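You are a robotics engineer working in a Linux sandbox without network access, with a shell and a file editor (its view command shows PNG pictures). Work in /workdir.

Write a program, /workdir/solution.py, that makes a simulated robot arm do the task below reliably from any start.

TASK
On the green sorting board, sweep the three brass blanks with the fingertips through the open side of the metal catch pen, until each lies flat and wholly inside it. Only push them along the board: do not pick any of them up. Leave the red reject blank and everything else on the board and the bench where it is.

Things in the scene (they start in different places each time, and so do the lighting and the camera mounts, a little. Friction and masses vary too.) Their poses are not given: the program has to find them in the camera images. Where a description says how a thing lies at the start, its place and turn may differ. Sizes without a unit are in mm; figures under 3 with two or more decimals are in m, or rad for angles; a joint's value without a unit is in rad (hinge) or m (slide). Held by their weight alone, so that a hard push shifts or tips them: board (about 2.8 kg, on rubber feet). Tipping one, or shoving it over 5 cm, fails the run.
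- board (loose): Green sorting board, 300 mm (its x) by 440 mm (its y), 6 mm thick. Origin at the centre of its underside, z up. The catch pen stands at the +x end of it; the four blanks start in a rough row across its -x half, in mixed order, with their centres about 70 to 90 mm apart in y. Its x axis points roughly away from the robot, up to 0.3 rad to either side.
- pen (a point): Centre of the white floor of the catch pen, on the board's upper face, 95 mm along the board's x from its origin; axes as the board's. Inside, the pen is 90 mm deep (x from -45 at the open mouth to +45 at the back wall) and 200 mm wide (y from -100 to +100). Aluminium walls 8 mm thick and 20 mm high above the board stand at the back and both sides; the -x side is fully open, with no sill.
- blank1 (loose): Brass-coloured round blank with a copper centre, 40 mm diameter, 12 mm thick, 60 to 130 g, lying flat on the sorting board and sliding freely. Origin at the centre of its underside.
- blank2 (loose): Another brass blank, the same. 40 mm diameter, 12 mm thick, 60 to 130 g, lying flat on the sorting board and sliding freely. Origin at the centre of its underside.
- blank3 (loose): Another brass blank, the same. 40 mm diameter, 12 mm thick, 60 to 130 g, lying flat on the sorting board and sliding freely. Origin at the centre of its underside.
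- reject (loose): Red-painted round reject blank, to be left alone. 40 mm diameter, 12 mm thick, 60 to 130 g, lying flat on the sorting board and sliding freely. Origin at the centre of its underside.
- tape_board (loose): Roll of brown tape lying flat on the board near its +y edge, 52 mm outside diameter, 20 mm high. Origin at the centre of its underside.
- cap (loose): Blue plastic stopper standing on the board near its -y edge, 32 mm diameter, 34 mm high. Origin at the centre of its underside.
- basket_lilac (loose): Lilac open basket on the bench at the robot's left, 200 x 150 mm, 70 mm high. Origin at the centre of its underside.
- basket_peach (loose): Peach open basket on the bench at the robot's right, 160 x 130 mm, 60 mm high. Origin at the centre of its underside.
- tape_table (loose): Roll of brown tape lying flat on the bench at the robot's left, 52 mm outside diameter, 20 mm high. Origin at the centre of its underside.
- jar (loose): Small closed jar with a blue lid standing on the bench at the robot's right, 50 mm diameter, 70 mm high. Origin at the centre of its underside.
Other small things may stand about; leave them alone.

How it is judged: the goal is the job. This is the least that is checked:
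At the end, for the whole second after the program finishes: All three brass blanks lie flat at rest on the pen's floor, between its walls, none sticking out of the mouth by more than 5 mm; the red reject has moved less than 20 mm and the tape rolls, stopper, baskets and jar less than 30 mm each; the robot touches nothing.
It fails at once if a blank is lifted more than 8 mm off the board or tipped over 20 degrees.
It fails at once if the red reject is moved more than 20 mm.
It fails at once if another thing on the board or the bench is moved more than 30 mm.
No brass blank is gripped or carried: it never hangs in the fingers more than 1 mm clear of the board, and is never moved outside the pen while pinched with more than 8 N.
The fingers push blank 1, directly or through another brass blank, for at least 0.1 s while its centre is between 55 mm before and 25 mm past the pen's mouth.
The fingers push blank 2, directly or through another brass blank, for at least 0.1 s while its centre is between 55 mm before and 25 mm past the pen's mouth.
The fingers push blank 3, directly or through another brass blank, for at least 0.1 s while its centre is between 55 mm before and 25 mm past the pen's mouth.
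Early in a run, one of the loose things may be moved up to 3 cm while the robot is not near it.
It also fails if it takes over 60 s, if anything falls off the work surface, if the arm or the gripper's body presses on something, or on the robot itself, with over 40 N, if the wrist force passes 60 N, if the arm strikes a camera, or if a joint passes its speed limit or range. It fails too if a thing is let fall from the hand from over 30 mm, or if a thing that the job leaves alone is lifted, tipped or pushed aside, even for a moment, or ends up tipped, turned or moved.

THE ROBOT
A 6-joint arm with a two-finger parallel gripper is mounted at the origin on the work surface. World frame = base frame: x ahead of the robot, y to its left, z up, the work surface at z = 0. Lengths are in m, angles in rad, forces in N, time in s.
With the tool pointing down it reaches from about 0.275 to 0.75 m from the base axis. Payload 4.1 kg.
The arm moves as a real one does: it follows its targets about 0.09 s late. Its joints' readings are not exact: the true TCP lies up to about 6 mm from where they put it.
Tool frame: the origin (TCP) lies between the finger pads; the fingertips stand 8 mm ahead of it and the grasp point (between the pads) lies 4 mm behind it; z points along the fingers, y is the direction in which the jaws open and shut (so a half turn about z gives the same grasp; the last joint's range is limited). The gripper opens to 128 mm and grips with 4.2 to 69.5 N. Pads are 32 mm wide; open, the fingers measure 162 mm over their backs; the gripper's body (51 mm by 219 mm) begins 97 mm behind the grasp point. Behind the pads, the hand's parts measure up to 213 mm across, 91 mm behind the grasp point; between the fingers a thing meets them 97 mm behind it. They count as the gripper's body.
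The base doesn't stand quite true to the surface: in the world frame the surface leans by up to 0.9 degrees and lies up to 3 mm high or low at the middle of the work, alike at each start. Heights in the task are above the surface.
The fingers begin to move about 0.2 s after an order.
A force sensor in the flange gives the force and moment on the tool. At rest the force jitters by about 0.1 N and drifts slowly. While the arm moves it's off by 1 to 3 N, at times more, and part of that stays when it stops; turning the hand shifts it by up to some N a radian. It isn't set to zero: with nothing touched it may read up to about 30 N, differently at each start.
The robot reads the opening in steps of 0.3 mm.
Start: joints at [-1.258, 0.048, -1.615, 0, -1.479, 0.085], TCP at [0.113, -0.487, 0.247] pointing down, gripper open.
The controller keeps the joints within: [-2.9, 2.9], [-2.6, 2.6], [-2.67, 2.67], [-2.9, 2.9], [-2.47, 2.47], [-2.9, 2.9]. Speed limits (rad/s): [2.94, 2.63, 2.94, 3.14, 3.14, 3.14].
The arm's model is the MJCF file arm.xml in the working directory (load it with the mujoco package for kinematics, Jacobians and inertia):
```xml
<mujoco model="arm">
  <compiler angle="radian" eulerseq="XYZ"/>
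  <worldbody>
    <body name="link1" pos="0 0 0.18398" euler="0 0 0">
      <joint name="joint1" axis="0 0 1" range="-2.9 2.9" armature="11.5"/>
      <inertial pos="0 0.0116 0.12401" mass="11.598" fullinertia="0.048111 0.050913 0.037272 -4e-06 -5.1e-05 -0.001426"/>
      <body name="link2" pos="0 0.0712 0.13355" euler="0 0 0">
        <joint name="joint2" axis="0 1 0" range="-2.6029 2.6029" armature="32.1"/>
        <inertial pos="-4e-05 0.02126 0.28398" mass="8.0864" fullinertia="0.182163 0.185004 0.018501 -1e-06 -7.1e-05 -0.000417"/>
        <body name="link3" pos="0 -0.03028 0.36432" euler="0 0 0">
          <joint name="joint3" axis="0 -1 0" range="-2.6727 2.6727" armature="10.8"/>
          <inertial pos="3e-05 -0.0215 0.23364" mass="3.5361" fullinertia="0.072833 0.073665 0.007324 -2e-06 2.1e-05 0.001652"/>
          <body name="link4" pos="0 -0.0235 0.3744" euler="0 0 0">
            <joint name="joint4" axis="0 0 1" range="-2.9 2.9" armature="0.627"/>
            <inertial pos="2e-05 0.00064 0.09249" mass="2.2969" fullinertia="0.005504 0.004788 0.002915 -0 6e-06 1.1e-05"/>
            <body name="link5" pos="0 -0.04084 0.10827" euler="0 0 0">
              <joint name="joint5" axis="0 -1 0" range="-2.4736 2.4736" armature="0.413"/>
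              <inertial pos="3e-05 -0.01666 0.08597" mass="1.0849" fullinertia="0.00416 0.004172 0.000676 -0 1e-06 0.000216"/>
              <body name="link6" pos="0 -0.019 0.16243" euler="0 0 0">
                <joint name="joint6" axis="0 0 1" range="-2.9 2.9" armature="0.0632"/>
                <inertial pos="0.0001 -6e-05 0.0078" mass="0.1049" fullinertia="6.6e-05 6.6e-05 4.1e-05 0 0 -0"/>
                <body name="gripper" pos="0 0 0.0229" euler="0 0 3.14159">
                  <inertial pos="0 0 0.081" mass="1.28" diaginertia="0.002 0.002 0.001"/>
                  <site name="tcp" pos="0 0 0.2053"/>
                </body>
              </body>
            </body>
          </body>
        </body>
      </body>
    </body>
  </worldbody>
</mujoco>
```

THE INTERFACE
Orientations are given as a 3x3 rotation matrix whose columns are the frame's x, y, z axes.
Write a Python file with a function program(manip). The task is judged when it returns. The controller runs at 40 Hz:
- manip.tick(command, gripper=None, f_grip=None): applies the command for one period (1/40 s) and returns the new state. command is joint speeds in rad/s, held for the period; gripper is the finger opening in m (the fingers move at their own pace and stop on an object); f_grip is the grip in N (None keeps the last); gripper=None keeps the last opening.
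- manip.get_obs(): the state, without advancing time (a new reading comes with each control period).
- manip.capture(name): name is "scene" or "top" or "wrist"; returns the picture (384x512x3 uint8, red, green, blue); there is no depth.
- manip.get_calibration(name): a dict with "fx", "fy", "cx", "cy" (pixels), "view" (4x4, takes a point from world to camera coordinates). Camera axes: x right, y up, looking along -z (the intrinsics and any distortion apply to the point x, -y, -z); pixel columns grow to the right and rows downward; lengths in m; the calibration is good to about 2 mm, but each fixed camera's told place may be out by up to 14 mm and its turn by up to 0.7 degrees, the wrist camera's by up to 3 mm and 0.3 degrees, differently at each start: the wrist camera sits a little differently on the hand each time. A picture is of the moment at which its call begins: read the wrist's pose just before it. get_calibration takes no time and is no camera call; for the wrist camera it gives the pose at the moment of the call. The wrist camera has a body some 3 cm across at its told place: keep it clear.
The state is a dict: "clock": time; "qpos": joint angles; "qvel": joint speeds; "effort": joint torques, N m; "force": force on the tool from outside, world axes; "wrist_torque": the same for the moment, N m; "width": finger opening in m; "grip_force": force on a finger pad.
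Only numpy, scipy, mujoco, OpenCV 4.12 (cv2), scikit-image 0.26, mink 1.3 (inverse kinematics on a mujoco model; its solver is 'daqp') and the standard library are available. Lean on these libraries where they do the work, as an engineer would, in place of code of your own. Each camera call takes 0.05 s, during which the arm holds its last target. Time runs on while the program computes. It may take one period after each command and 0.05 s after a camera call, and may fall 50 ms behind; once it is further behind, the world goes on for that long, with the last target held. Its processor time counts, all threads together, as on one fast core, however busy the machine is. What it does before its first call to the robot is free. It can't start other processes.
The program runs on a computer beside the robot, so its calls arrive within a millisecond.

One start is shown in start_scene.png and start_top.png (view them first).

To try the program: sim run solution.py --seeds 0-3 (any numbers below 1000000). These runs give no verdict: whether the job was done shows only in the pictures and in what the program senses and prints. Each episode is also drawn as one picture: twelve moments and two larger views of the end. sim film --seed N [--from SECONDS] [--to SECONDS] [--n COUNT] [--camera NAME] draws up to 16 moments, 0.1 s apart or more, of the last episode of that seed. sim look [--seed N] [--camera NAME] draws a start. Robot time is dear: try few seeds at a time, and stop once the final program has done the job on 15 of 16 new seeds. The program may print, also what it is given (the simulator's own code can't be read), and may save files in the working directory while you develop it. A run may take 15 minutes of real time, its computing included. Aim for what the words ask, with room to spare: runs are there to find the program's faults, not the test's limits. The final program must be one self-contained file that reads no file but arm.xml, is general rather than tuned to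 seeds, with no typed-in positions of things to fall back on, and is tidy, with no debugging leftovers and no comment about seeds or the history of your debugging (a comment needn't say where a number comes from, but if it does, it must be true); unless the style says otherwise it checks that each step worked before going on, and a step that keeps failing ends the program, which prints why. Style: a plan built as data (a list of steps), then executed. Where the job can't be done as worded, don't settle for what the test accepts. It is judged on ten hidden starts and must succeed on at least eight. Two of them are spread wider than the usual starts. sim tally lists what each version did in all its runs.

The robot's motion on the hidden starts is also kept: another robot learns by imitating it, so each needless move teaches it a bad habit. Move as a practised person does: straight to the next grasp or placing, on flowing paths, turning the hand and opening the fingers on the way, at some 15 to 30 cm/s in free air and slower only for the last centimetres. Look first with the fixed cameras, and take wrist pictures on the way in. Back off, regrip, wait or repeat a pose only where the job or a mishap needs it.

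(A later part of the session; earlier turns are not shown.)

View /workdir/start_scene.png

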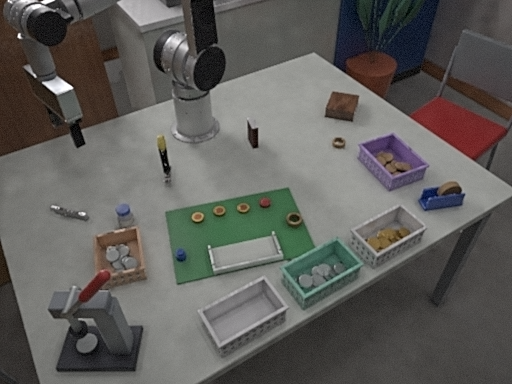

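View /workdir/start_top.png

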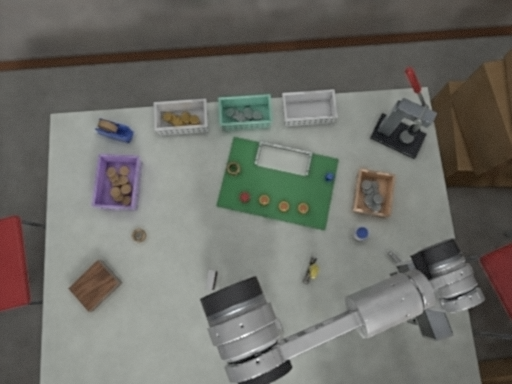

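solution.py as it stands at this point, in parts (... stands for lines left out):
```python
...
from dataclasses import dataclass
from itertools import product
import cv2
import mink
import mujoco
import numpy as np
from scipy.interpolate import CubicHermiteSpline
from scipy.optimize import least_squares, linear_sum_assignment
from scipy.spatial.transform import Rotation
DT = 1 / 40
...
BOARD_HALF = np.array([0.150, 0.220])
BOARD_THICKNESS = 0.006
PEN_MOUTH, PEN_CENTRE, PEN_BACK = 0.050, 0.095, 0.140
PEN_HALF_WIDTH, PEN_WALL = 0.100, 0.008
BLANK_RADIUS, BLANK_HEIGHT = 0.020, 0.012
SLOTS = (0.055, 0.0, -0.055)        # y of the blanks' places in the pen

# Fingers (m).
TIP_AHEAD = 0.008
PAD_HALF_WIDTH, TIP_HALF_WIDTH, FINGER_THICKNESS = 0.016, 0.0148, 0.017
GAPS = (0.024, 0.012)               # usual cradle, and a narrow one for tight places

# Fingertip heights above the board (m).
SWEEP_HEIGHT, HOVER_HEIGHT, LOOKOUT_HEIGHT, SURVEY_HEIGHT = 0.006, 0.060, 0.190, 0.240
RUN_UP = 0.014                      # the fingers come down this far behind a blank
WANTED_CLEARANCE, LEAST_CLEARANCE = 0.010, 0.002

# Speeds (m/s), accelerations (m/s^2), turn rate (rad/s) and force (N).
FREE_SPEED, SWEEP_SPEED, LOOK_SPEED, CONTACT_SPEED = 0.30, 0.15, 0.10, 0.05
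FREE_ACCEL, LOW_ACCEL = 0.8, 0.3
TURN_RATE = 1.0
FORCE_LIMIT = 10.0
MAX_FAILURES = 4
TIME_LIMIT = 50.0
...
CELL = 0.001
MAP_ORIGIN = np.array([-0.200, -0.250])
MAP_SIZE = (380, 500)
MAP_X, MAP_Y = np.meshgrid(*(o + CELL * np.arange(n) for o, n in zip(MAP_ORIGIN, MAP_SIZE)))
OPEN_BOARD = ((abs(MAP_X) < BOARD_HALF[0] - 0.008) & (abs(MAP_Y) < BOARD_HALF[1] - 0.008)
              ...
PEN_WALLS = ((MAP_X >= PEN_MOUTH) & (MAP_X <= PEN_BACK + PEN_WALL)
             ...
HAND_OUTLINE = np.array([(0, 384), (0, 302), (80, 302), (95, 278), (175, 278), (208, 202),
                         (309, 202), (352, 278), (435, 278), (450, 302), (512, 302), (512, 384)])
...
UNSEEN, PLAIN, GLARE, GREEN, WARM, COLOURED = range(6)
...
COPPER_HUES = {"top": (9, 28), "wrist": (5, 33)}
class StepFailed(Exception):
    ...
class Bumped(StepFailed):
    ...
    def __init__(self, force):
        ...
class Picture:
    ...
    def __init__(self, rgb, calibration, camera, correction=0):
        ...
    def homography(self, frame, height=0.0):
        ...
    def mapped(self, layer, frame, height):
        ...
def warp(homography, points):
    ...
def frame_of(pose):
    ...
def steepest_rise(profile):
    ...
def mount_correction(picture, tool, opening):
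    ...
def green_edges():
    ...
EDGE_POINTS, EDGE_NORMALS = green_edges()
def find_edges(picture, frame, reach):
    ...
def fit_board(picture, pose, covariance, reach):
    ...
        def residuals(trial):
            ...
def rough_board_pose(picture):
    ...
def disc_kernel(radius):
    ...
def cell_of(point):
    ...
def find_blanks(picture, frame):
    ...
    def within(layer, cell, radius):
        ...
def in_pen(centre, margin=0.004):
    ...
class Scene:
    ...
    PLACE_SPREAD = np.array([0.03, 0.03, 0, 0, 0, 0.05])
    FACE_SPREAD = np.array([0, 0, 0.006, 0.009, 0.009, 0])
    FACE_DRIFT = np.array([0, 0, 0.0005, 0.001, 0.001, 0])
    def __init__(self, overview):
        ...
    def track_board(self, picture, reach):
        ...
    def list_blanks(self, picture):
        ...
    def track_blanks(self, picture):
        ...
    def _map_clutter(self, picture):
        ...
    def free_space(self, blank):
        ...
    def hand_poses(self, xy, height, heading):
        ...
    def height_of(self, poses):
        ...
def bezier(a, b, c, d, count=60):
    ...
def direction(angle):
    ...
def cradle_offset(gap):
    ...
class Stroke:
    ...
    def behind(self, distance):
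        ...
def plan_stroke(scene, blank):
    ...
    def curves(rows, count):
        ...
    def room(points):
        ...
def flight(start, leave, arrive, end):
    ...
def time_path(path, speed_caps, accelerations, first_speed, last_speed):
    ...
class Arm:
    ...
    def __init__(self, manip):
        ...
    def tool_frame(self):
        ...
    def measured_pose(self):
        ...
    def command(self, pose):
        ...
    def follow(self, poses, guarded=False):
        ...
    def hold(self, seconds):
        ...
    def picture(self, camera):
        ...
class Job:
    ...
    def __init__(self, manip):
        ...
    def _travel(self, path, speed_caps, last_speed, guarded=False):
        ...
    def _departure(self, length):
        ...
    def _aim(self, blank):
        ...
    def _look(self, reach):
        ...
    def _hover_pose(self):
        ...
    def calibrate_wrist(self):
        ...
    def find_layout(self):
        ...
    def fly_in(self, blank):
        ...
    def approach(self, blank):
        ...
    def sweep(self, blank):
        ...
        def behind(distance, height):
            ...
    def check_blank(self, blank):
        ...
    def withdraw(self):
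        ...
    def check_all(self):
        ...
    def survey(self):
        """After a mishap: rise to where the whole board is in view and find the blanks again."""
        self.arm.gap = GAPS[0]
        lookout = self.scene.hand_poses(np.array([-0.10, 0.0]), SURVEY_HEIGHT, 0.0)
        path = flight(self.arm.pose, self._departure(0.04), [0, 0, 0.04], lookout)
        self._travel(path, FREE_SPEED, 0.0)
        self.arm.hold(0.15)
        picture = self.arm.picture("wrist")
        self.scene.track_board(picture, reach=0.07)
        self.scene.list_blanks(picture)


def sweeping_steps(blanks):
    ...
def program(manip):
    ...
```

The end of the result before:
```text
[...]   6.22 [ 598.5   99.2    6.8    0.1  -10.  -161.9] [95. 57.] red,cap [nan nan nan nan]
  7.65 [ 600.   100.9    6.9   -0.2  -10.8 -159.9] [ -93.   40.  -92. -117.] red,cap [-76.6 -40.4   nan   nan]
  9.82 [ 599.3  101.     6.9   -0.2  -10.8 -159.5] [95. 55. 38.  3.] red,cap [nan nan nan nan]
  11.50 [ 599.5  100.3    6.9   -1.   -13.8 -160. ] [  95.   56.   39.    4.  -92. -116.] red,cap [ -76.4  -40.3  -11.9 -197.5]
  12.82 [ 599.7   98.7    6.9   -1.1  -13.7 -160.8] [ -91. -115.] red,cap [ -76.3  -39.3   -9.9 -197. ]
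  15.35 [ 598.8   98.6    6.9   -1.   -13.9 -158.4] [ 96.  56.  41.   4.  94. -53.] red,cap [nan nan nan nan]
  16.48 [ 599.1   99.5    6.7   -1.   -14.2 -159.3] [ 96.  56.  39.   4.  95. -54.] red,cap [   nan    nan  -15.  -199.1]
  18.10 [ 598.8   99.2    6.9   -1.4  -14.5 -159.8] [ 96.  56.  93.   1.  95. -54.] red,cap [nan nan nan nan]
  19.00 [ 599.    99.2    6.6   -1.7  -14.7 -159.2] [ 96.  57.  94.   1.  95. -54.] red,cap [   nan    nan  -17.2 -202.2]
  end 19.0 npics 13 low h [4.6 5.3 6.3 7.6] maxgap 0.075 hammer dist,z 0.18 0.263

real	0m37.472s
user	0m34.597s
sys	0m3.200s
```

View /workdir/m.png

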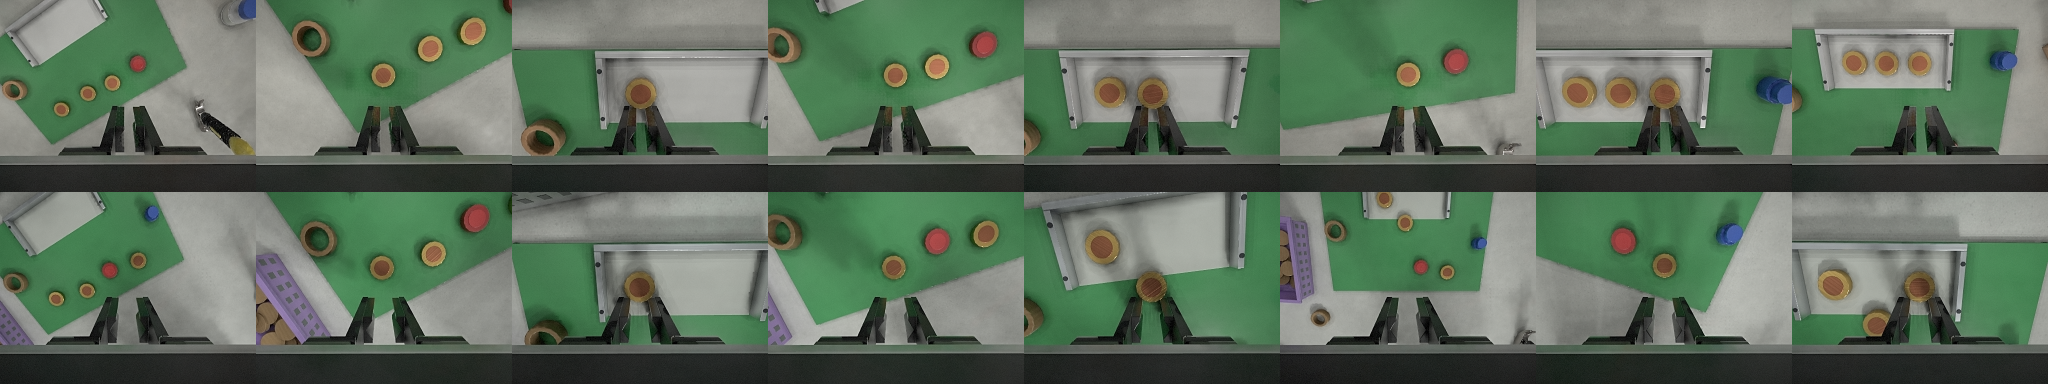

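```bash
cd /workdir; sed -i 's/np.array(\[-0.10, 0.0\])/np.array([-0.085, 0.0])/; s/0.190, 0.240/0.190, 0.250/' solution.py; cat solution.py; awk 'length>100' solution.py; python -m pyflakes solution.py
```

```text
"""Sweep the three brass blanks into the catch pen with the fingertips.

The fingers, a little apart, form a cradle that keeps a round blank centred while
it is pushed. The top camera gives the rough layout; wrist pictures taken on the
way refine the board's pose (height and lean included) and the blanks' places.

Hand poses are rows (x, y, z, yaw) of the TCP with the tool pointing down. The
"board frame" has its origin at the centre of the board's upper face.
"""
from dataclasses import dataclass
from itertools import product

import cv2
import mink
import mujoco
import numpy as np
from scipy.interpolate import CubicHermiteSpline
from scipy.optimize import least_squares, linear_sum_assignment
from scipy.spatial.transform import Rotation

DT = 1 / 40

# Board, pen and blanks (m).
BOARD_HALF = np.array([0.150, 0.220])
BOARD_THICKNESS = 0.006
PEN_MOUTH, PEN_CENTRE, PEN_BACK = 0.050, 0.095, 0.140
PEN_HALF_WIDTH, PEN_WALL = 0.100, 0.008
BLANK_RADIUS, BLANK_HEIGHT = 0.020, 0.012
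SLOTS = (0.055, 0.0, -0.055)        # y of the blanks' places in the pen

# Fingers (m).
TIP_AHEAD = 0.008
PAD_HALF_WIDTH, TIP_HALF_WIDTH, FINGER_THICKNESS = 0.016, 0.0148, 0.017
GAPS = (0.024, 0.012)               # usual cradle, and a narrow one for tight places

# Fingertip heights above the board (m).
SWEEP_HEIGHT, HOVER_HEIGHT, LOOKOUT_HEIGHT, SURVEY_HEIGHT = 0.006, 0.060, 0.190, 0.250
RUN_UP = 0.014                      # the fingers come down this far behind a blank
WANTED_CLEARANCE, LEAST_CLEARANCE = 0.010, 0.002

# Speeds (m/s), accelerations (m/s^2), turn rate (rad/s) and force (N).
FREE_SPEED, SWEEP_SPEED, LOOK_SPEED, CONTACT_SPEED = 0.30, 0.15, 0.10, 0.05
FREE_ACCEL, LOW_ACCEL = 0.8, 0.3
TURN_RATE = 1.0
FORCE_LIMIT = 10.0

MAX_FAILURES = 4
TIME_LIMIT = 50.0

# Maps of the board: columns run along its x, rows along its y.
CELL = 0.001
MAP_ORIGIN = np.array([-0.200, -0.250])
MAP_SIZE = (380, 500)
MAP_X, MAP_Y = np.meshgrid(*(o + CELL * np.arange(n) for o, n in zip(MAP_ORIGIN, MAP_SIZE)))
OPEN_BOARD = ((abs(MAP_X) < BOARD_HALF[0] - 0.008) & (abs(MAP_Y) < BOARD_HALF[1] - 0.008)
              & ((MAP_X < PEN_MOUTH - 0.015) | (abs(MAP_Y) > PEN_HALF_WIDTH + 0.040)))
PEN_WALLS = ((MAP_X >= PEN_MOUTH) & (MAP_X <= PEN_BACK + PEN_WALL)
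             & (abs(MAP_Y) <= PEN_HALF_WIDTH + PEN_WALL)
             & ((MAP_X >= PEN_BACK) | (abs(MAP_Y) >= PEN_HALF_WIDTH)))

# Outline of the nearly closed hand in the wrist picture (column, row).
HAND_OUTLINE = np.array([(0, 384), (0, 302), (80, 302), (95, 278), (175, 278), (208, 202),
                         (309, 202), (352, 278), (435, 278), (450, 302), (512, 302), (512, 384)])

# Colour classes. Hues are in OpenCV's units, with the reds below zero.
UNSEEN, PLAIN, GLARE, GREEN, WARM, COLOURED = range(6)
# Hues that a blank's copper centre may have: glare yellows it, and in the top picture
# the green around bleeds in.
COPPER_HUES = {"top": (9, 28), "wrist": (5, 33)}


class StepFailed(Exception):
    """A step did not do what it was meant to."""


class Bumped(StepFailed):
    """The fingers met a force that pushing a blank does not explain."""

    def __init__(self, force):
        super().__init__(f"the fingers met a force of {np.round(force)} N")
        self.from_below = force[2] > np.linalg.norm(force[:2])


# ---------------------------------------------------------------- seeing

class Picture:
    """A camera picture with its calibration and a colour class for each pixel."""

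    def __init__(self, rgb, calibration, camera, correction=0):
        self.camera, self.rgb = camera, rgb
        self.view = np.array(calibration["view"])
        self.view[:3, 3] += correction
        self.intrinsics = np.array([[calibration["fx"], 0, -calibration["cx"]],
                                    [0, -calibration["fy"], -calibration["cy"]],
                                    [0, 0, -1]])
        self.greenness = rgb.astype(np.float32) @ np.float32([-0.5, 1, -0.5])
        smooth = cv2.GaussianBlur(rgb, (3, 3), 0.6)
        hue, saturation, value = cv2.split(cv2.cvtColor(smooth, cv2.COLOR_RGB2HSV))
        self.hue = hue = (hue.astype(np.int16) + 30) % 180 - 30
        vivid = (saturation > 60) & (value > 30)
        self.classes = np.full(hue.shape, PLAIN, np.uint8)
        self.classes[value > 240] = GLARE
        self.classes[vivid] = COLOURED
        self.classes[vivid & (hue > -15) & (hue < 42)] = WARM
        self.classes[(saturation > 45) & (hue >= 48) & (hue <= 74)] = GREEN
        if camera == "wrist":
            cv2.fillPoly(self.classes, [HAND_OUTLINE], UNSEEN)

    def homography(self, frame, height=0.0):
        """From (x, y) in the plane z = height of a frame to pixels."""
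        plane = np.array([[1, 0, 0], [0, 1, 0], [0, 0, height], [0, 0, 1]])
        return self.intrinsics @ (self.view @ frame @ plane)[:3]

    def mapped(self, layer, frame, height):
        """A layer of the picture laid onto the board's map, at a height above its face."""
        cells = np.array([[CELL, 0, MAP_ORIGIN[0]], [0, CELL, MAP_ORIGIN[1]], [0, 0, 1]])
        return cv2.warpPerspective(layer, self.homography(frame, height) @ cells, MAP_SIZE,
                                   flags=cv2.INTER_NEAREST | cv2.WARP_INVERSE_MAP)


def warp(homography, points):
    flat = np.asarray(points, float).reshape(-1, 1, 2)
    return cv2.perspectiveTransform(flat, homography).reshape(np.shape(points))


def frame_of(pose):
    """4x4 frame of a board pose (x, y, z, lean about x, lean about y, yaw)."""
    frame = np.eye(4)
    frame[:3, :3] = Rotation.from_euler("zyx", pose[[5, 4, 3]]).as_matrix()
    frame[:3, 3] = pose[:3]
    return frame


def steepest_rise(profile):
    """Where a brightness profile rises most steeply, from its middle, in pixels; nan if unclear."""
    slope = np.diff(profile)
    peak = slope[2:-2].argmax() + 2
    rise = slope[peak - 2:peak + 3].clip(0)
    if rise.sum() < 25:
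        return np.nan
    return np.average(np.arange(peak - 2, peak + 3), weights=rise) + 0.5 - len(profile) // 2


def mount_correction(picture, tool, opening):
    """Error of the wrist camera's told place, in its own axes, from the open fingertips.

    The tips' front edges give the shift in rows; their rear inner corners give the shift
    in columns and, by their spacing, in depth. Zero if the tips cannot be made out.
    """
    grey = cv2.GaussianBlur(picture.rgb.mean(axis=2, dtype=np.float32), (0, 0), 0.7)
    to_pixels = picture.homography(tool, TIP_AHEAD)
    fronts = warp(to_pixels, [(TIP_HALF_WIDTH, side * (opening + FINGER_THICKNESS) / 2)
                              for side in (-1, 1)])
    rear_x, rear_y = -TIP_HALF_WIDTH, opening / 2 + 0.0005
    rears = warp(to_pixels, [(rear_x, -rear_y), (rear_x, rear_y)])
    rows = [steepest_rise(-cv2.getRectSubPix(grey, (7, 27), front).mean(axis=1)) for front in fronts]
    if not abs(rows[0] - rows[1]) < 4:
        return np.zeros(3)
    row_shift = np.mean(rows)
    left, right = (cv2.getRectSubPix(grey, (25, 5), rear + [0, row_shift]).mean(axis=0)
                   for rear in rears)
    seen = rears + [[steepest_rise(left), row_shift], [steepest_rise(-right), row_shift]]
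    told = (picture.view @ tool @ [rear_x, 0, TIP_AHEAD, 1])[:3]
    depth = -told[2] * np.ptp(rears[:, 0]) / np.ptp(seen[:, 0])
    error = depth * np.linalg.solve(picture.intrinsics, [*seen.mean(axis=0), 1]) - told
    return error if np.linalg.norm(error) < 0.007 else np.zeros(3)


def green_edges():
    """Points on the edges of the board's green face, and their outward normals."""
    x, y = BOARD_HALF - 0.012
    lines = [((-BOARD_HALF[0], -y), (-BOARD_HALF[0], y), (-1, 0), 40),
             ((PEN_MOUTH, -0.09), (PEN_MOUTH, 0.09), (1, 0), 20)]
    for side in (-1, 1):
        lines += [((-x, side * BOARD_HALF[1]), (x, side * BOARD_HALF[1]), (0, side), 30),
                  ((BOARD_HALF[0], side * 0.14), (BOARD_HALF[0], side * y), (1, 0), 8)]
    return (np.vstack([np.linspace(a, b, n) for a, b, _, n in lines]),
            np.vstack([np.tile(normal, (n, 1)) for _, _, normal, n in lines]).astype(float))


EDGE_POINTS, EDGE_NORMALS = green_edges()


def find_edges(picture, frame, reach):
    """Search across the expected edges; return which were found, and at what pixels."""
    step, window = 0.001, 6
    count = round(reach / step) + window
    offsets = step * np.arange(-count, count + 1)
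    homography = picture.homography(frame)
    pixels = warp(homography, EDGE_POINTS[:, None] + offsets[:, None] * EDGE_NORMALS[:, None])
    pixels = pixels.astype(np.float32)
    level = cv2.remap(picture.greenness, pixels, None, cv2.INTER_LINEAR)
    classes = cv2.remap(picture.classes, pixels, None, cv2.INTER_NEAREST)
    drop = level[:, :-4] - level[:, 4:]
    drop = drop[:, window - 2:-(window - 2)]
    drop[(classes[:, :-2 * window] != GREEN) | ~np.isin(classes[:, 2 * window:], (PLAIN, GLARE))] = 0
    centre = drop.argmax(axis=1) + window
    rows = np.arange(len(centre))[:, None]
    profile = level[rows, centre[:, None] + np.arange(-window, window + 1)]
    inner, outer = profile[:, :2].mean(axis=1), profile[:, -2:].mean(axis=1)
    found = drop.max(axis=1) > 6
    found &= inner - outer > 12
    green_share = (profile[found, 2:-2] - outer[found, None]) / (inner - outer)[found, None]
    shift = offsets[centre[found]] + step * (green_share - 0.5).sum(axis=1)
    return found, warp(homography, EDGE_POINTS[found] + shift[:, None] * EDGE_NORMALS[found])


def fit_board(picture, pose, covariance, reach):
    """Update the board's pose and its covariance from the edges in a picture."""
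    weight = np.linalg.inv(np.linalg.cholesky(covariance))
    estimate, noise = pose, 0.001
    for search, tolerance in ((reach, 4.0), (0.006, 0.7)):
        found, pixels = find_edges(picture, frame_of(estimate), search)
        if found.sum() < 10:
            return pose, covariance

        def residuals(trial):
            points = warp(np.linalg.inv(picture.homography(frame_of(trial))), pixels)
            error = ((points - EDGE_POINTS[found]) * EDGE_NORMALS[found]).sum(axis=1) / noise
            robust = error / (1 + (error / tolerance) ** 2) ** 0.25
            return np.r_[robust, weight @ (trial - pose)]

        fit = least_squares(residuals, estimate, method="lm", xtol=1e-5, ftol=1e-4, max_nfev=70)
        estimate = fit.x
    return estimate, np.linalg.inv(fit.jac.T @ fit.jac)


def rough_board_pose(picture):
    """Pose of the green patch that is most like the board in size."""
    to_bench = np.linalg.inv(picture.homography(np.eye(4), BOARD_THICKNESS))
    green = cv2.morphologyEx(np.uint8(picture.classes == GREEN), cv2.MORPH_OPEN, np.ones((3, 3)))
    outlines, _ = cv2.findContours(green, cv2.RETR_EXTERNAL, cv2.CHAIN_APPROX_SIMPLE)
    boxes = [cv2.minAreaRect(np.float32(warp(to_bench, outline))) for outline in outlines]
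    misfits = [np.abs(np.sort(size) - 2 * BOARD_HALF).max() for _, size, _ in boxes]
    if min(misfits, default=np.inf) > 0.08:
        raise StepFailed("no green board in the picture")
    centre, size, degrees = boxes[np.argmin(misfits)]
    yaw = np.radians(degrees + (90 if size[0] > size[1] else 0))
    return np.array([*centre, BOARD_THICKNESS, 0, 0, (yaw + np.pi / 2) % np.pi - np.pi / 2])


def disc_kernel(radius):
    size = 2 * round(radius / CELL) + 1
    return cv2.getStructuringElement(cv2.MORPH_ELLIPSE, (size, size))


def cell_of(point):
    return tuple(int(c) for c in np.round((point - MAP_ORIGIN) / CELL))


def find_blanks(picture, frame):
    """Centres of the warm-coloured discs with a copper middle: not the reject, not the tape."""
    classes, hue = (picture.mapped(layer, frame, 0.75 * BLANK_HEIGHT)
                    for layer in (picture.classes, picture.hue))
    warm = cv2.morphologyEx(np.uint8(classes == WARM), cv2.MORPH_CLOSE, disc_kernel(0.002))
    votes = np.select([warm > 0, classes == GLARE, classes == UNSEEN], [1, 0.5, 0], -1)
    kernel = cv2.GaussianBlur(np.pad(disc_kernel(BLANK_RADIUS), 6).astype(np.float32), (0, 0), 2)
    score = cv2.filter2D(votes.astype(np.float32), -1, kernel / kernel.sum())
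    score[(abs(MAP_X) > BOARD_HALF[0]) | (abs(MAP_Y) > BOARD_HALF[1])] = -1

    def within(layer, cell, radius):
        disc = disc_kernel(radius) > 0
        (column, row), half = cell, len(disc) // 2
        return layer[row - half:row + half + 1, column - half:column + half + 1][disc]

    reddest, yellowest = COPPER_HUES[picture.camera]
    centres = []
    while True:
        _, best, _, peak = cv2.minMaxLoc(score)
        if best < 0.4:
            return np.reshape(centres, (-1, 2))
        cv2.circle(score, peak, round(1.6 * BLANK_RADIUS / CELL), -1, cv2.FILLED)
        copper = reddest < np.median(within(hue, peak, 0.008)) < yellowest
        hollow = np.mean(within(classes, peak, 0.015) == GREEN) > 0.02
        if copper and not hollow and within(warm, peak, BLANK_RADIUS).mean() > 0.2:
            centres.append(MAP_ORIGIN + CELL * np.array(peak))


def in_pen(centre, margin=0.004):
    return (PEN_MOUTH + BLANK_RADIUS + margin < centre[0] < PEN_BACK
            and abs(centre[1]) < PEN_HALF_WIDTH)


class Scene:
    """What is known of the board, the brass blanks and the things to keep clear of."""

    PLACE_SPREAD = np.array([0.03, 0.03, 0, 0, 0, 0.05])
    FACE_SPREAD = np.array([0, 0, 0.006, 0.009, 0.009, 0])
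    FACE_DRIFT = np.array([0, 0, 0.0005, 0.001, 0.001, 0])

    def __init__(self, overview):
        flat = np.diag((self.PLACE_SPREAD + self.FACE_DRIFT / 10) ** 2)
        self.pose, _ = fit_board(overview, rough_board_pose(overview), flat, 0.03)
        self.covariance = np.diag(self.FACE_SPREAD ** 2)
        self.frame = frame_of(self.pose)
        self.blanks = np.zeros((0, 2))
        self.clutter = np.zeros(MAP_X.shape, bool)

    def track_board(self, picture, reach):
        """Refine the board's pose from a wrist picture, looking within reach of where it was."""
        loosened = self.covariance + np.diag((self.PLACE_SPREAD + self.FACE_DRIFT) ** 2)
        self.pose, self.covariance = fit_board(picture, self.pose, loosened, reach)
        self.frame = frame_of(self.pose)
        if np.sqrt(self.covariance[2, 2]) > 0.0025:
            raise StepFailed("too little of the board's edge was seen to tell its height")

    def list_blanks(self, picture):
        """Find all the blanks afresh, and number them from the +y side."""
        found = find_blanks(picture, self.frame)
        if len(found) != len(SLOTS):
            raise StepFailed(f"{len(found)} brass blanks seen on the board")
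        self.blanks = found[np.argsort(-found[:, 1])]
        self._map_clutter(picture)

    def track_blanks(self, picture):
        """Update the blanks seen near where they were expected; return their numbers."""
        gate = 0.045
        found = find_blanks(picture, self.frame)
        distance = np.linalg.norm(self.blanks[:, None] - found, axis=2).clip(max=gate)
        seen = set()
        for blank, match in zip(*linear_sum_assignment(distance)):
< truncated lines 322-358 >
...ts of a cubic Bezier curve, along the second last axis."""
    t = np.linspace(0, 1, count)[:, None]
    a, b, c, d = (np.asarray(p)[..., None, :] for p in (a, b, c, d))
    return (1 - t) ** 3 * a + 3 * t * (1 - t) ** 2 * b + 3 * t ** 2 * (1 - t) * c + t ** 3 * d


def direction(angle):
    return np.stack([np.cos(angle), np.sin(angle)], axis=-1)


def cradle_offset(gap):
    """How far a cradled blank's centre lies ahead of the TCP."""
    return PAD_HALF_WIDTH + np.sqrt(BLANK_RADIUS ** 2 - (gap / 2) ** 2)


@dataclass
class Stroke:
    """One push, in the board frame."""
    track: np.ndarray       # the TCP's places, from first contact to the end
    headings: np.ndarray
    gap: float
    goal: np.ndarray        # where the blank ends

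    def behind(self, distance):
        return self.track[0] - distance * direction(self.headings[0])


def plan_stroke(scene, blank):
    """The gentlest curve into the pen that keeps the blank and the fingers clear."""
    start, space = scene.blanks[blank], scene.free_space(blank)
    slots = [*SLOTS, SLOTS[blank] - 0.006, SLOTS[blank] + 0.006]
    first_headings = np.radians(np.arange(-50, 51, 10))
    options = product(slots, first_headings, (0.2, 0.35, 0.55), (0.3, 0.45, 0.6))
    slot, first_heading, run_out, run_in = np.array(list(options)).T
    goal = np.stack([np.full_like(slot, PEN_CENTRE), slot], axis=-1)
    span = np.linalg.norm(goal - start, axis=1, keepdims=True)
    handles = (start + run_out[:, None] * span * direction(first_heading),
               goal - run_in[:, None] * span * [1, 0])

    def curves(rows, count):
        centres = bezier(start, handles[0][rows], handles[1][rows], goal[rows], count)
        tangent = np.gradient(centres, axis=-2, edge_order=2)
        return centres, np.arctan2(tangent[..., 1], tangent[..., 0])

    def room(points):
        column, row = np.moveaxis(np.rint((points - MAP_ORIGIN) / CELL).astype(int), -1, 0)
        return space[row.clip(0, MAP_SIZE[1] - 1), column.clip(0, MAP_SIZE[0] - 1)]

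    centres, headings = curves(slice(None), 30)
    turns = np.abs(np.diff(headings))
    turning = turns.sum(axis=1) + 4 * turns.max(axis=1)
    blank_room = room(centres) - BLANK_RADIUS
    # Getting away from a close neighbour is fine: only closing in on one counts.
    blank_room = np.where(blank_room < blank_room[:, :1] - CELL, blank_room, np.inf)
    run_up = start - RUN_UP * direction(headings[:, :1])
    centres = np.concatenate([run_up, centres], axis=1)
    headings = np.concatenate([headings[:, :1], headings], axis=1)
    ahead, aside = direction(headings), direction(headings + np.pi / 2)
    clearances = []
    for gap in GAPS:
        corners = product((-PAD_HALF_WIDTH, 0, PAD_HALF_WIDTH), (-1, 0, 1))
        finger_room = [room(centres + (x - cradle_offset(gap)) * ahead
                            + side * (gap / 2 + FINGER_THICKNESS) * aside).min(axis=1)
                       for x, side in corners]
        clearances.append(np.min([blank_room.min(axis=1), *finger_room], axis=0))
    clearances = np.array(clearances)
    cost = (np.maximum(WANTED_CLEARANCE - clearances, 0) / 0.003) ** 2 + turning
    cost += abs(slot - SLOTS[blank]) / 0.015 + 2.0 * np.arange(len(GAPS))[:, None]
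    narrow, best = np.unravel_index(cost.argmin(), cost.shape)
    if clearances[narrow, best] < LEAST_CLEARANCE:
        raise StepFailed(f"no clear way into the pen for blank {blank + 1}")
    centres, headings = curves(best, 80)
    track = centres - cradle_offset(GAPS[narrow]) * direction(headings)
    return Stroke(track, headings, GAPS[narrow], goal[best])


def flight(start, leave, arrive, end):
    """A curve between hand poses; leave and arrive are its tangents (x, y, z) at the ends."""
    return bezier(start, start + np.r_[leave, 0], end - np.r_[arrive, 0], end)


def time_path(path, speed_caps, accelerations, first_speed, last_speed):
    """Sample a path once a period, as fast as its speed and acceleration limits allow."""
    delta = np.diff(path, axis=0)
    lengths = np.linalg.norm(delta[:, :3], axis=1) + 1e-9
    bend = np.linalg.norm(np.diff(delta[:, :3] / lengths[:, None], axis=0), axis=1)
    curvature = np.pad(2 * bend / (lengths[1:] + lengths[:-1]), 1, "edge")
    turn = np.pad(abs(delta[:, 3]) / lengths, (0, 1), "edge")
    speed = np.min([np.broadcast_to(speed_caps, len(path)),
                    np.sqrt(accelerations / (curvature + 1e-9)), TURN_RATE / (turn + 1e-9)], axis=0)
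    speed[0], speed[-1] = first_speed, min(speed[-1], last_speed)
    for i, length in enumerate(lengths):
        speed[i + 1] = min(speed[i + 1], np.sqrt(speed[i] ** 2 + 2 * accelerations[i] * length))
    for i, length in reversed(list(enumerate(lengths))):
        speed[i] = min(speed[i], np.sqrt(speed[i + 1] ** 2 + 2 * accelerations[i] * length))
    times = np.r_[0, np.cumsum(2 * lengths / (speed[1:] + speed[:-1]))]
    ticks = np.linspace(0, times[-1], int(np.ceil(times[-1] / DT)) + 1)[1:]
    distance = np.r_[0, np.cumsum(lengths)]
    covered = CubicHermiteSpline(times, distance, speed)(ticks)
    return np.stack([np.interp(covered, distance, column) for column in path.T], axis=1)


# ---------------------------------------------------------------- moving

class Arm:
    """Follows hand poses, keeping track of the pose and velocity last commanded."""

    def __init__(self, manip):
        model = mujoco.MjModel.from_xml_path("arm.xml")
        self.manip = manip
        self.target, self.measured = mink.Configuration(model), mink.Configuration(model)
        self.task = mink.FrameTask("tcp", "site", position_cost=1.0, orientation_cost=1.0)
        self.limits = [mink.ConfigurationLimit(model),
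                       mink.VelocityLimit(model, {model.joint(j).name: 2.0 for j in range(6)})]
        self.state = manip.get_obs()
        self.target.update(self.state["qpos"])
        self.pose, self.velocity = self.measured_pose(), np.zeros(3)
        self.gap = None
        self.corrections = {}

    def tool_frame(self):
        self.measured.update(self.state["qpos"])
        return self.measured.get_transform_frame_to_world("tcp", "site").as_matrix()

    def measured_pose(self):
        frame = self.tool_frame()
        return np.r_[frame[:3, 3], np.arctan2(frame[1, 0], frame[0, 0])]

    def command(self, pose):
        rotation = mink.SO3.from_rpy_radians(np.pi, 0, pose[3])
        self.task.set_target(mink.SE3.from_rotation_and_translation(rotation, pose[:3]))
        speeds = mink.solve_ik(self.target, [self.task], DT, "daqp", 1e-8, limits=self.limits)
        self.target.integrate_inplace(speeds, DT)
        self.state = self.manip.tick(speeds, gripper=self.gap)
        self.pose, self.velocity = pose, (pose - self.pose)[:3] / DT

    def follow(self, poses, guarded=False):
        """Run through the poses; when guarded, give way and fail on meeting a force."""
        usual = np.array(self.state["force"])
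        for pose in poses:
            self.command(pose)
            force = self.state["force"] - usual
            usual += 0.05 * force
            if guarded and np.linalg.norm(force) > FORCE_LIMIT:
                self.command(self.measured_pose() + np.r_[0.002 * force / np.linalg.norm(force), 0])
                self.hold(0.2)
                raise Bumped(force)

    def hold(self, seconds):
        self.follow([self.pose] * round(seconds / DT))

    def picture(self, camera):
        calibration = self.manip.get_calibration(camera)
        return Picture(self.manip.capture(camera), calibration, camera, self.corrections.get(camera, 0))


# ---------------------------------------------------------------- the job

class Job:
    """The steps that a plan is made of."""

    def __init__(self, manip):
        self.arm = Arm(manip)
        self.scene = None
        self.stroke = None
        self.sweep_height = SWEEP_HEIGHT

    def _travel(self, path, speed_caps, last_speed, guarded=False):
        heights = self.scene.height_of(path)
        accelerations = np.interp(heights, (0.02, 0.08), (LOW_ACCEL, FREE_ACCEL))
        first_speed = np.linalg.norm(self.arm.velocity)
        self.arm.follow(time_path(path, speed_caps, accelerations, first_speed, last_speed), guarded)

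    def _departure(self, length):
        """Tangent to set off on: the present motion, or else back and up from the board."""
        speed = np.linalg.norm(self.arm.velocity)
        if speed > 0.02:
            return length * self.arm.velocity / speed
        return length * np.r_[-0.5 * direction(self.arm.pose[3]), 0.87]

    def _aim(self, blank):
        self.stroke = plan_stroke(self.scene, blank)
        self.arm.gap = self.stroke.gap

    def _look(self, reach):
        picture = self.arm.picture("wrist")
        self.scene.track_board(picture, reach)
        return self.scene.track_blanks(picture)

    def _hover_pose(self):
        return self.scene.hand_poses(self.stroke.behind(RUN_UP), HOVER_HEIGHT, self.stroke.headings[0])

    def calibrate_wrist(self):
        tool, opening = self.arm.tool_frame(), self.arm.state["width"]
        self.arm.corrections["wrist"] = mount_correction(self.arm.picture("wrist"), tool, opening)

    def find_layout(self):
        picture = self.arm.picture("top")
        self.scene = Scene(picture)
        self.scene.list_blanks(picture)

    def fly_in(self, blank):
        """Swing round the base, high over the bench, and picture the whole board in passing."""
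        self._aim(blank)
        start, hover = self.arm.pose, self._hover_pose()
        lookout = self.scene.hand_poses(np.array([-0.115, -0.04]), LOOKOUT_HEIGHT, 0.0)
        lookout[3] = hover[3]
        span = np.linalg.norm((lookout - start)[:3])
        round_base = direction(np.arctan2(start[1], start[0]) + np.radians(75))
        onward = hover[:3] - lookout[:3] + [0, 0, 0.05]
        path = flight(start, np.r_[0.45 * span * round_base, 0.03],
                      0.25 * span * onward / np.linalg.norm(onward), lookout)
        self._travel(path, FREE_SPEED, 0.8 * FREE_SPEED)
        self._look(reach=0.07)

    def approach(self, blank):
        """Curve over to a point above the place behind the blank, and sight the blank."""
        self._aim(blank)
        start, hover = self.arm.pose, self._hover_pose()
        span = np.linalg.norm((hover - start)[:3])
        path = flight(start, self._departure(min(0.35 * span, 0.08)), [0, 0, -0.035], hover)
        self._travel(path, FREE_SPEED, LOOK_SPEED)
        if blank not in self._look(reach=0.04):
            raise StepFailed(f"blank {blank + 1} is not where it was")

    def sweep(self, blank):
        """Come down behind the blank and push it into the pen in one stroke."""
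        self._aim(blank)
        stroke, scene = self.stroke, self.scene

        def behind(distance, height):
            return scene.hand_poses(stroke.behind(distance), height, stroke.headings[0])

        low = self.sweep_height
        above_top = behind(RUN_UP, low + 0.015)
        descent = flight(self.arm.pose, self._departure(0.012), [0, 0, -0.012], above_top)
        landing = bezier(above_top, behind(RUN_UP, low + 0.005),
                         behind(0.7 * RUN_UP, low), behind(0, low), 30)
        push = scene.hand_poses(stroke.track, low, stroke.headings)
        path = np.vstack([descent[:-1], landing[:-1], push])
        speed_caps = np.r_[np.full(len(path) - len(push), LOOK_SPEED), np.full(len(push), SWEEP_SPEED)]
        speed_caps[np.linalg.norm((path - push[0])[:, :3], axis=1) < 0.004] = CONTACT_SPEED
        try:
            self._travel(path, speed_caps, 0.0, guarded=True)
        except Bumped as bump:
            if bump.from_below and scene.height_of(self.arm.pose) < low + 0.005:
                self.sweep_height += 0.002
            raise
        scene.blanks[blank] = stroke.goal

    def check_blank(self, blank):
        seen = self._look(reach=0.02)
        if blank not in seen or not in_pen(self.scene.blanks[blank]):
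            raise StepFailed(f"blank {blank + 1} did not reach the pen")

    def withdraw(self):
        """Back away from the pen and up."""
        start = self.arm.pose
        end = start + np.r_[-0.035 * direction(start[3]), 0.07, 0]
        self._travel(flight(start, self._departure(0.025), [0, 0, 0.025], end), FREE_SPEED, 0.0)

    def check_all(self):
        seen = self._look(reach=0.02)
        if len(seen) < len(SLOTS) or not all(map(in_pen, self.scene.blanks)):
            raise StepFailed("not all the blanks are seen in the pen")

    def survey(self):
        """After a mishap: rise to where the whole board is in view and find the blanks again."""
        self.arm.gap = GAPS[0]
        lookout = self.scene.hand_poses(np.array([-0.085, 0.0]), SURVEY_HEIGHT, 0.0)
        path = flight(self.arm.pose, self._departure(0.04), [0, 0, 0.04], lookout)
        self._travel(path, FREE_SPEED, 0.0)
        self.arm.hold(0.15)
        picture = self.arm.picture("wrist")
        self.scene.track_board(picture, reach=0.07)
        self.scene.list_blanks(picture)


def sweeping_steps(blanks):
    steps = [(step, blank) for blank in blanks for step in (Job.approach, Job.sweep, Job.check_blank)]
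    return steps + [(Job.withdraw,), (Job.check_all,)] if steps else []


def program(manip):
    job = Job(manip)
    order = list(range(len(SLOTS)))
    plan = [(Job.calibrate_wrist,), (Job.find_layout,), (Job.fly_in, order[0]), *sweeping_steps(order)]
    failures = 0
    while plan:
        step, *arguments = plan.pop(0)
        try:
            step(job, *arguments)
        except StepFailed as failure:
            failures += 1
            print(f"{step.__name__} failed: {failure}")
            if failures >= MAX_FAILURES or job.arm.state["clock"] > TIME_LIMIT:
                print("Giving up.")
                return
            order.sort(key=lambda blank: blank in arguments)    # a troublesome blank goes last
            plan = [(step,), *plan] if job.scene is None else [(Job.survey,)]
        else:
            if step is Job.survey:
                plan = sweeping_steps([b for b in order if not in_pen(job.scene.blanks[b])])
    print("All three blanks are in the pen.")
    rows = [steepest_rise(-cv2.getRectSubPix(grey, (7, 27), front).mean(axis=1)) for front in fronts]
    drop[(classes[:, :-2 * window] != GREEN) | ~np.isin(classes[:, 2 * window:], (PLAIN, GLARE))] = 0
        return Picture(self.manip.capture(camera), calibration, camera, self.corrections.get(camera, 0))
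        self.arm.follow(time_path(path, speed_caps, accelerations, first_speed, last_speed), guarded)
        return self.scene.hand_poses(self.stroke.behind(RUN_UP), HOVER_HEIGHT, self.stroke.headings[0])
        speed_caps = np.r_[np.full(len(path) - len(push), LOOK_SPEED), np.full(len(push), SWEEP_SPEED)]
    steps = [(step, blank) for blank in blanks for step in (Job.approach, Job.sweep, Job.check_blank)]
    plan = [(Job.calibrate_wrist,), (Job.find_layout,), (Job.fly_in, order[0]), *sweeping_steps(order)]
```

```bash
cd /workdir; python - <<'E'
s=open('solution.py').read()
def rep(a,b):
    global s
    assert a in s,a
    s=s.replace(a,b)
rep("""    flat = np.asarray(points, float).reshape(-1, 1, 2)
    return cv2.perspectiveTransform(flat, homography).reshape(np.shape(points))
""","""    warped = np.asarray(points, float) @ homography[:, :2].T + homography[:, 2]
    return warped[..., :2] / warped[..., 2:]
""")
rep("""    rows = [steepest_rise(-cv2.getRectSubPix(grey, (7, 27), front).mean(axis=1)) for front in fronts]
""","""    rows = [steepest_rise(-cv2.getRectSubPix(grey, (7, 27), front).mean(axis=1))
            for front in fronts]
""")
rep("""    drop = level[:, :-4] - level[:, 4:]
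    drop = drop[:, window - 2:-(window - 2)]
    drop[(classes[:, :-2 * window] != GREEN) | ~np.isin(classes[:, 2 * window:], (PLAIN, GLARE))] = 0
""","""    green_inside = classes[:, :-2 * window] == GREEN
    grey_outside = np.isin(classes[:, 2 * window:], (PLAIN, GLARE))
    drop = (level[:, :-4] - level[:, 4:])[:, window - 2:2 - window] * (green_inside & grey_outside)
""")
rep("""    found = drop.max(axis=1) > 6
    found &= inner - outer > 12
""","""    found = (drop.max(axis=1) > 6) & (inner - outer > 12)
""")
rep("""        return Picture(self.manip.capture(camera), calibration, camera, self.corrections.get(camera, 0))
""","""        rgb = self.manip.capture(camera)
        return Picture(rgb, calibration, camera, self.corrections.get(camera, 0))
""")
rep("""        self.arm.follow(time_path(path, speed_caps, accelerations, first_speed, last_speed), guarded)
""","""        poses = time_path(path, speed_caps, accelerations, first_speed, last_speed)
        self.arm.follow(poses, guarded)
""")
rep("""        return self.scene.hand_poses(self.stroke.behind(RUN_UP), HOVER_HEIGHT, self.stroke.headings[0])
""","""        stroke = self.stroke
        return self.scene.hand_poses(stroke.behind(RUN_UP), HOVER_HEIGHT, stroke.headings[0])
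""")
rep("""        speed_caps = np.r_[np.full(len(path) - len(push), LOOK_SPEED), np.full(len(push), SWEEP_SPEED)]
""","""        speed_caps = np.full(len(path), LOOK_SPEED)
        speed_caps[-len(push):] = SWEEP_SPEED
""")
rep("""    steps = [(step, blank) for blank in blanks for step in (Job.approach, Job.sweep, Job.check_blank)]
""","""    steps = [(step, blank) for blank in blanks
             for step in (Job.approach, Job.sweep, Job.check_blank)]
""")
rep("(Job.fly_in, order[0]), *sweeping_steps(order)]","(Job.fly_in, order[0]),\n            *sweeping_steps(order)]")
rep("""        path = flight(self.arm.pose, self._departure(0.04), [0, 0, 0.04], lookout)
        self._travel(path, FREE_SPEED, 0.0)
""","""        if np.linalg.norm((lookout - self.arm.pose)[:3]) > 0.02:
            path = flight(self.arm.pose, self._departure(0.04), [0, 0, 0.04], lookout)
            self._travel(path, FREE_SPEED, 0.0)
""")
rep("""    PLACE_SPREAD =""","""    # Standard deviations of the board's pose: its place on the bench before each picture,
    # its face's height and lean at first, and their apparent change between pictures.
    PLACE_SPREAD =""")
rep("""BLANK_HEIGHT = 0.020, 0.012
""","""BLANK_HEIGHT = 0.020, 0.012
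""")
rep("""RUN_UP = 0.014 ""","""
# Room along the board (m).
RUN_UP = 0.014 """)
rep("""    slots = [*SLOTS,""","""    # Candidates are Bezier curves of the blank's centre that end square to the pen.
    slots = [*SLOTS,""")
open('solution.py','w').write(s)
E
awk 'length>100' solution.py; python ana.py | tail -4; sim run solution.py --seeds 100-103
```

```text
d/r_1799214797212.pkl cor [ 0.1 -0.3 -0.6] top [ 596.9   95.6 -156.6] [ -70.  123.  -92.   39.  -91. -115.]
  2.80 [ 599.9  100.1    6.8    0.6   -9.6 -160.1] [ -71.  125.  -93.   40.  -92. -116.] red,cap [ -76.5  -40.   -11.5 -194.9]
  19.00 [ 599.    99.2    6.6   -1.7  -14.7 -159.2] [ 96.  57.  94.   1.  95. -54.] red,cap [   nan    nan  -17.2 -202.2]
  end 19.0 npics 13 low h [4.6 5.3 6.3 7.6] maxgap 0.075 hammer dist,z 0.18 0.263
seed 100: ran (15.72 s)
  peaks (forces smoothed over 0.04 s; joint_speed as a share of its limit): {'wrist_N': 2.5, 'joint_speed': 0.44}
  printed:
    All three blanks are in the pen.
seed 101: ran (15.95 s)
  peaks (forces smoothed over 0.04 s; joint_speed as a share of its limit): {'wrist_N': 2.72, 'joint_speed': 0.28}
  printed:
    All three blanks are in the pen.
seed 102: ran (16.2 s)
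  peaks (forces smoothed over 0.04 s; joint_speed as a share of its limit): {'wrist_N': 2.51, 'joint_speed': 0.34}
  printed:
    All three blanks are in the pen.
seed 103: ran (15.65 s)
  peaks (forces smoothed over 0.04 s; joint_speed as a share of its limit): {'wrist_N': 2.64, 'joint_speed': 0.33}
  printed:
    All three blanks are in the pen.
seed 100 drawn, picture: /workdir/pics/film_21_100.png
seed 101 drawn, picture: /workdir/pics/film_21_101.png
seed 102 drawn, picture: /workdir/pics/film_21_102.png
seed 103 drawn, picture: /workdir/pics/film_21_103.png
4 run
```

View /workdir/pics/film_21_100.png

```bash
cd /workdir; cat > sheet.py <<'E'
import cv2,numpy as np,glob,sys
rows=[]
for s in sys.argv[1:]:
    im=cv2.imread(sorted(glob.glob('pics/film_*_%s.png'%s))[-1])
    a,b=im[0:225,0:300],im[450:675,900:1200]
    c=lambda x:cv2.resize(x[55:205,35:275],(480,300),interpolation=cv2.INTER_CUBIC)
    d=np.clip(cv2.absdiff(cv2.GaussianBlur(a,(3,3),0),cv2.GaussianBlur(b,(3,3),0)).astype(int)*4,0,255).astype('u1')
    r=np.hstack([c(a),c(b),c(d),cv2.resize(im[675:,:600],(400,300),interpolation=cv2.INTER_AREA)]);cv2.putText(r,s,(5,25),0,.8,(0,255,255),2);rows.append(r)
cv2.imwrite('m.png',np.vstack(rows))
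E
python sheet.py 100 101 102 103
```

View /workdir/m.png

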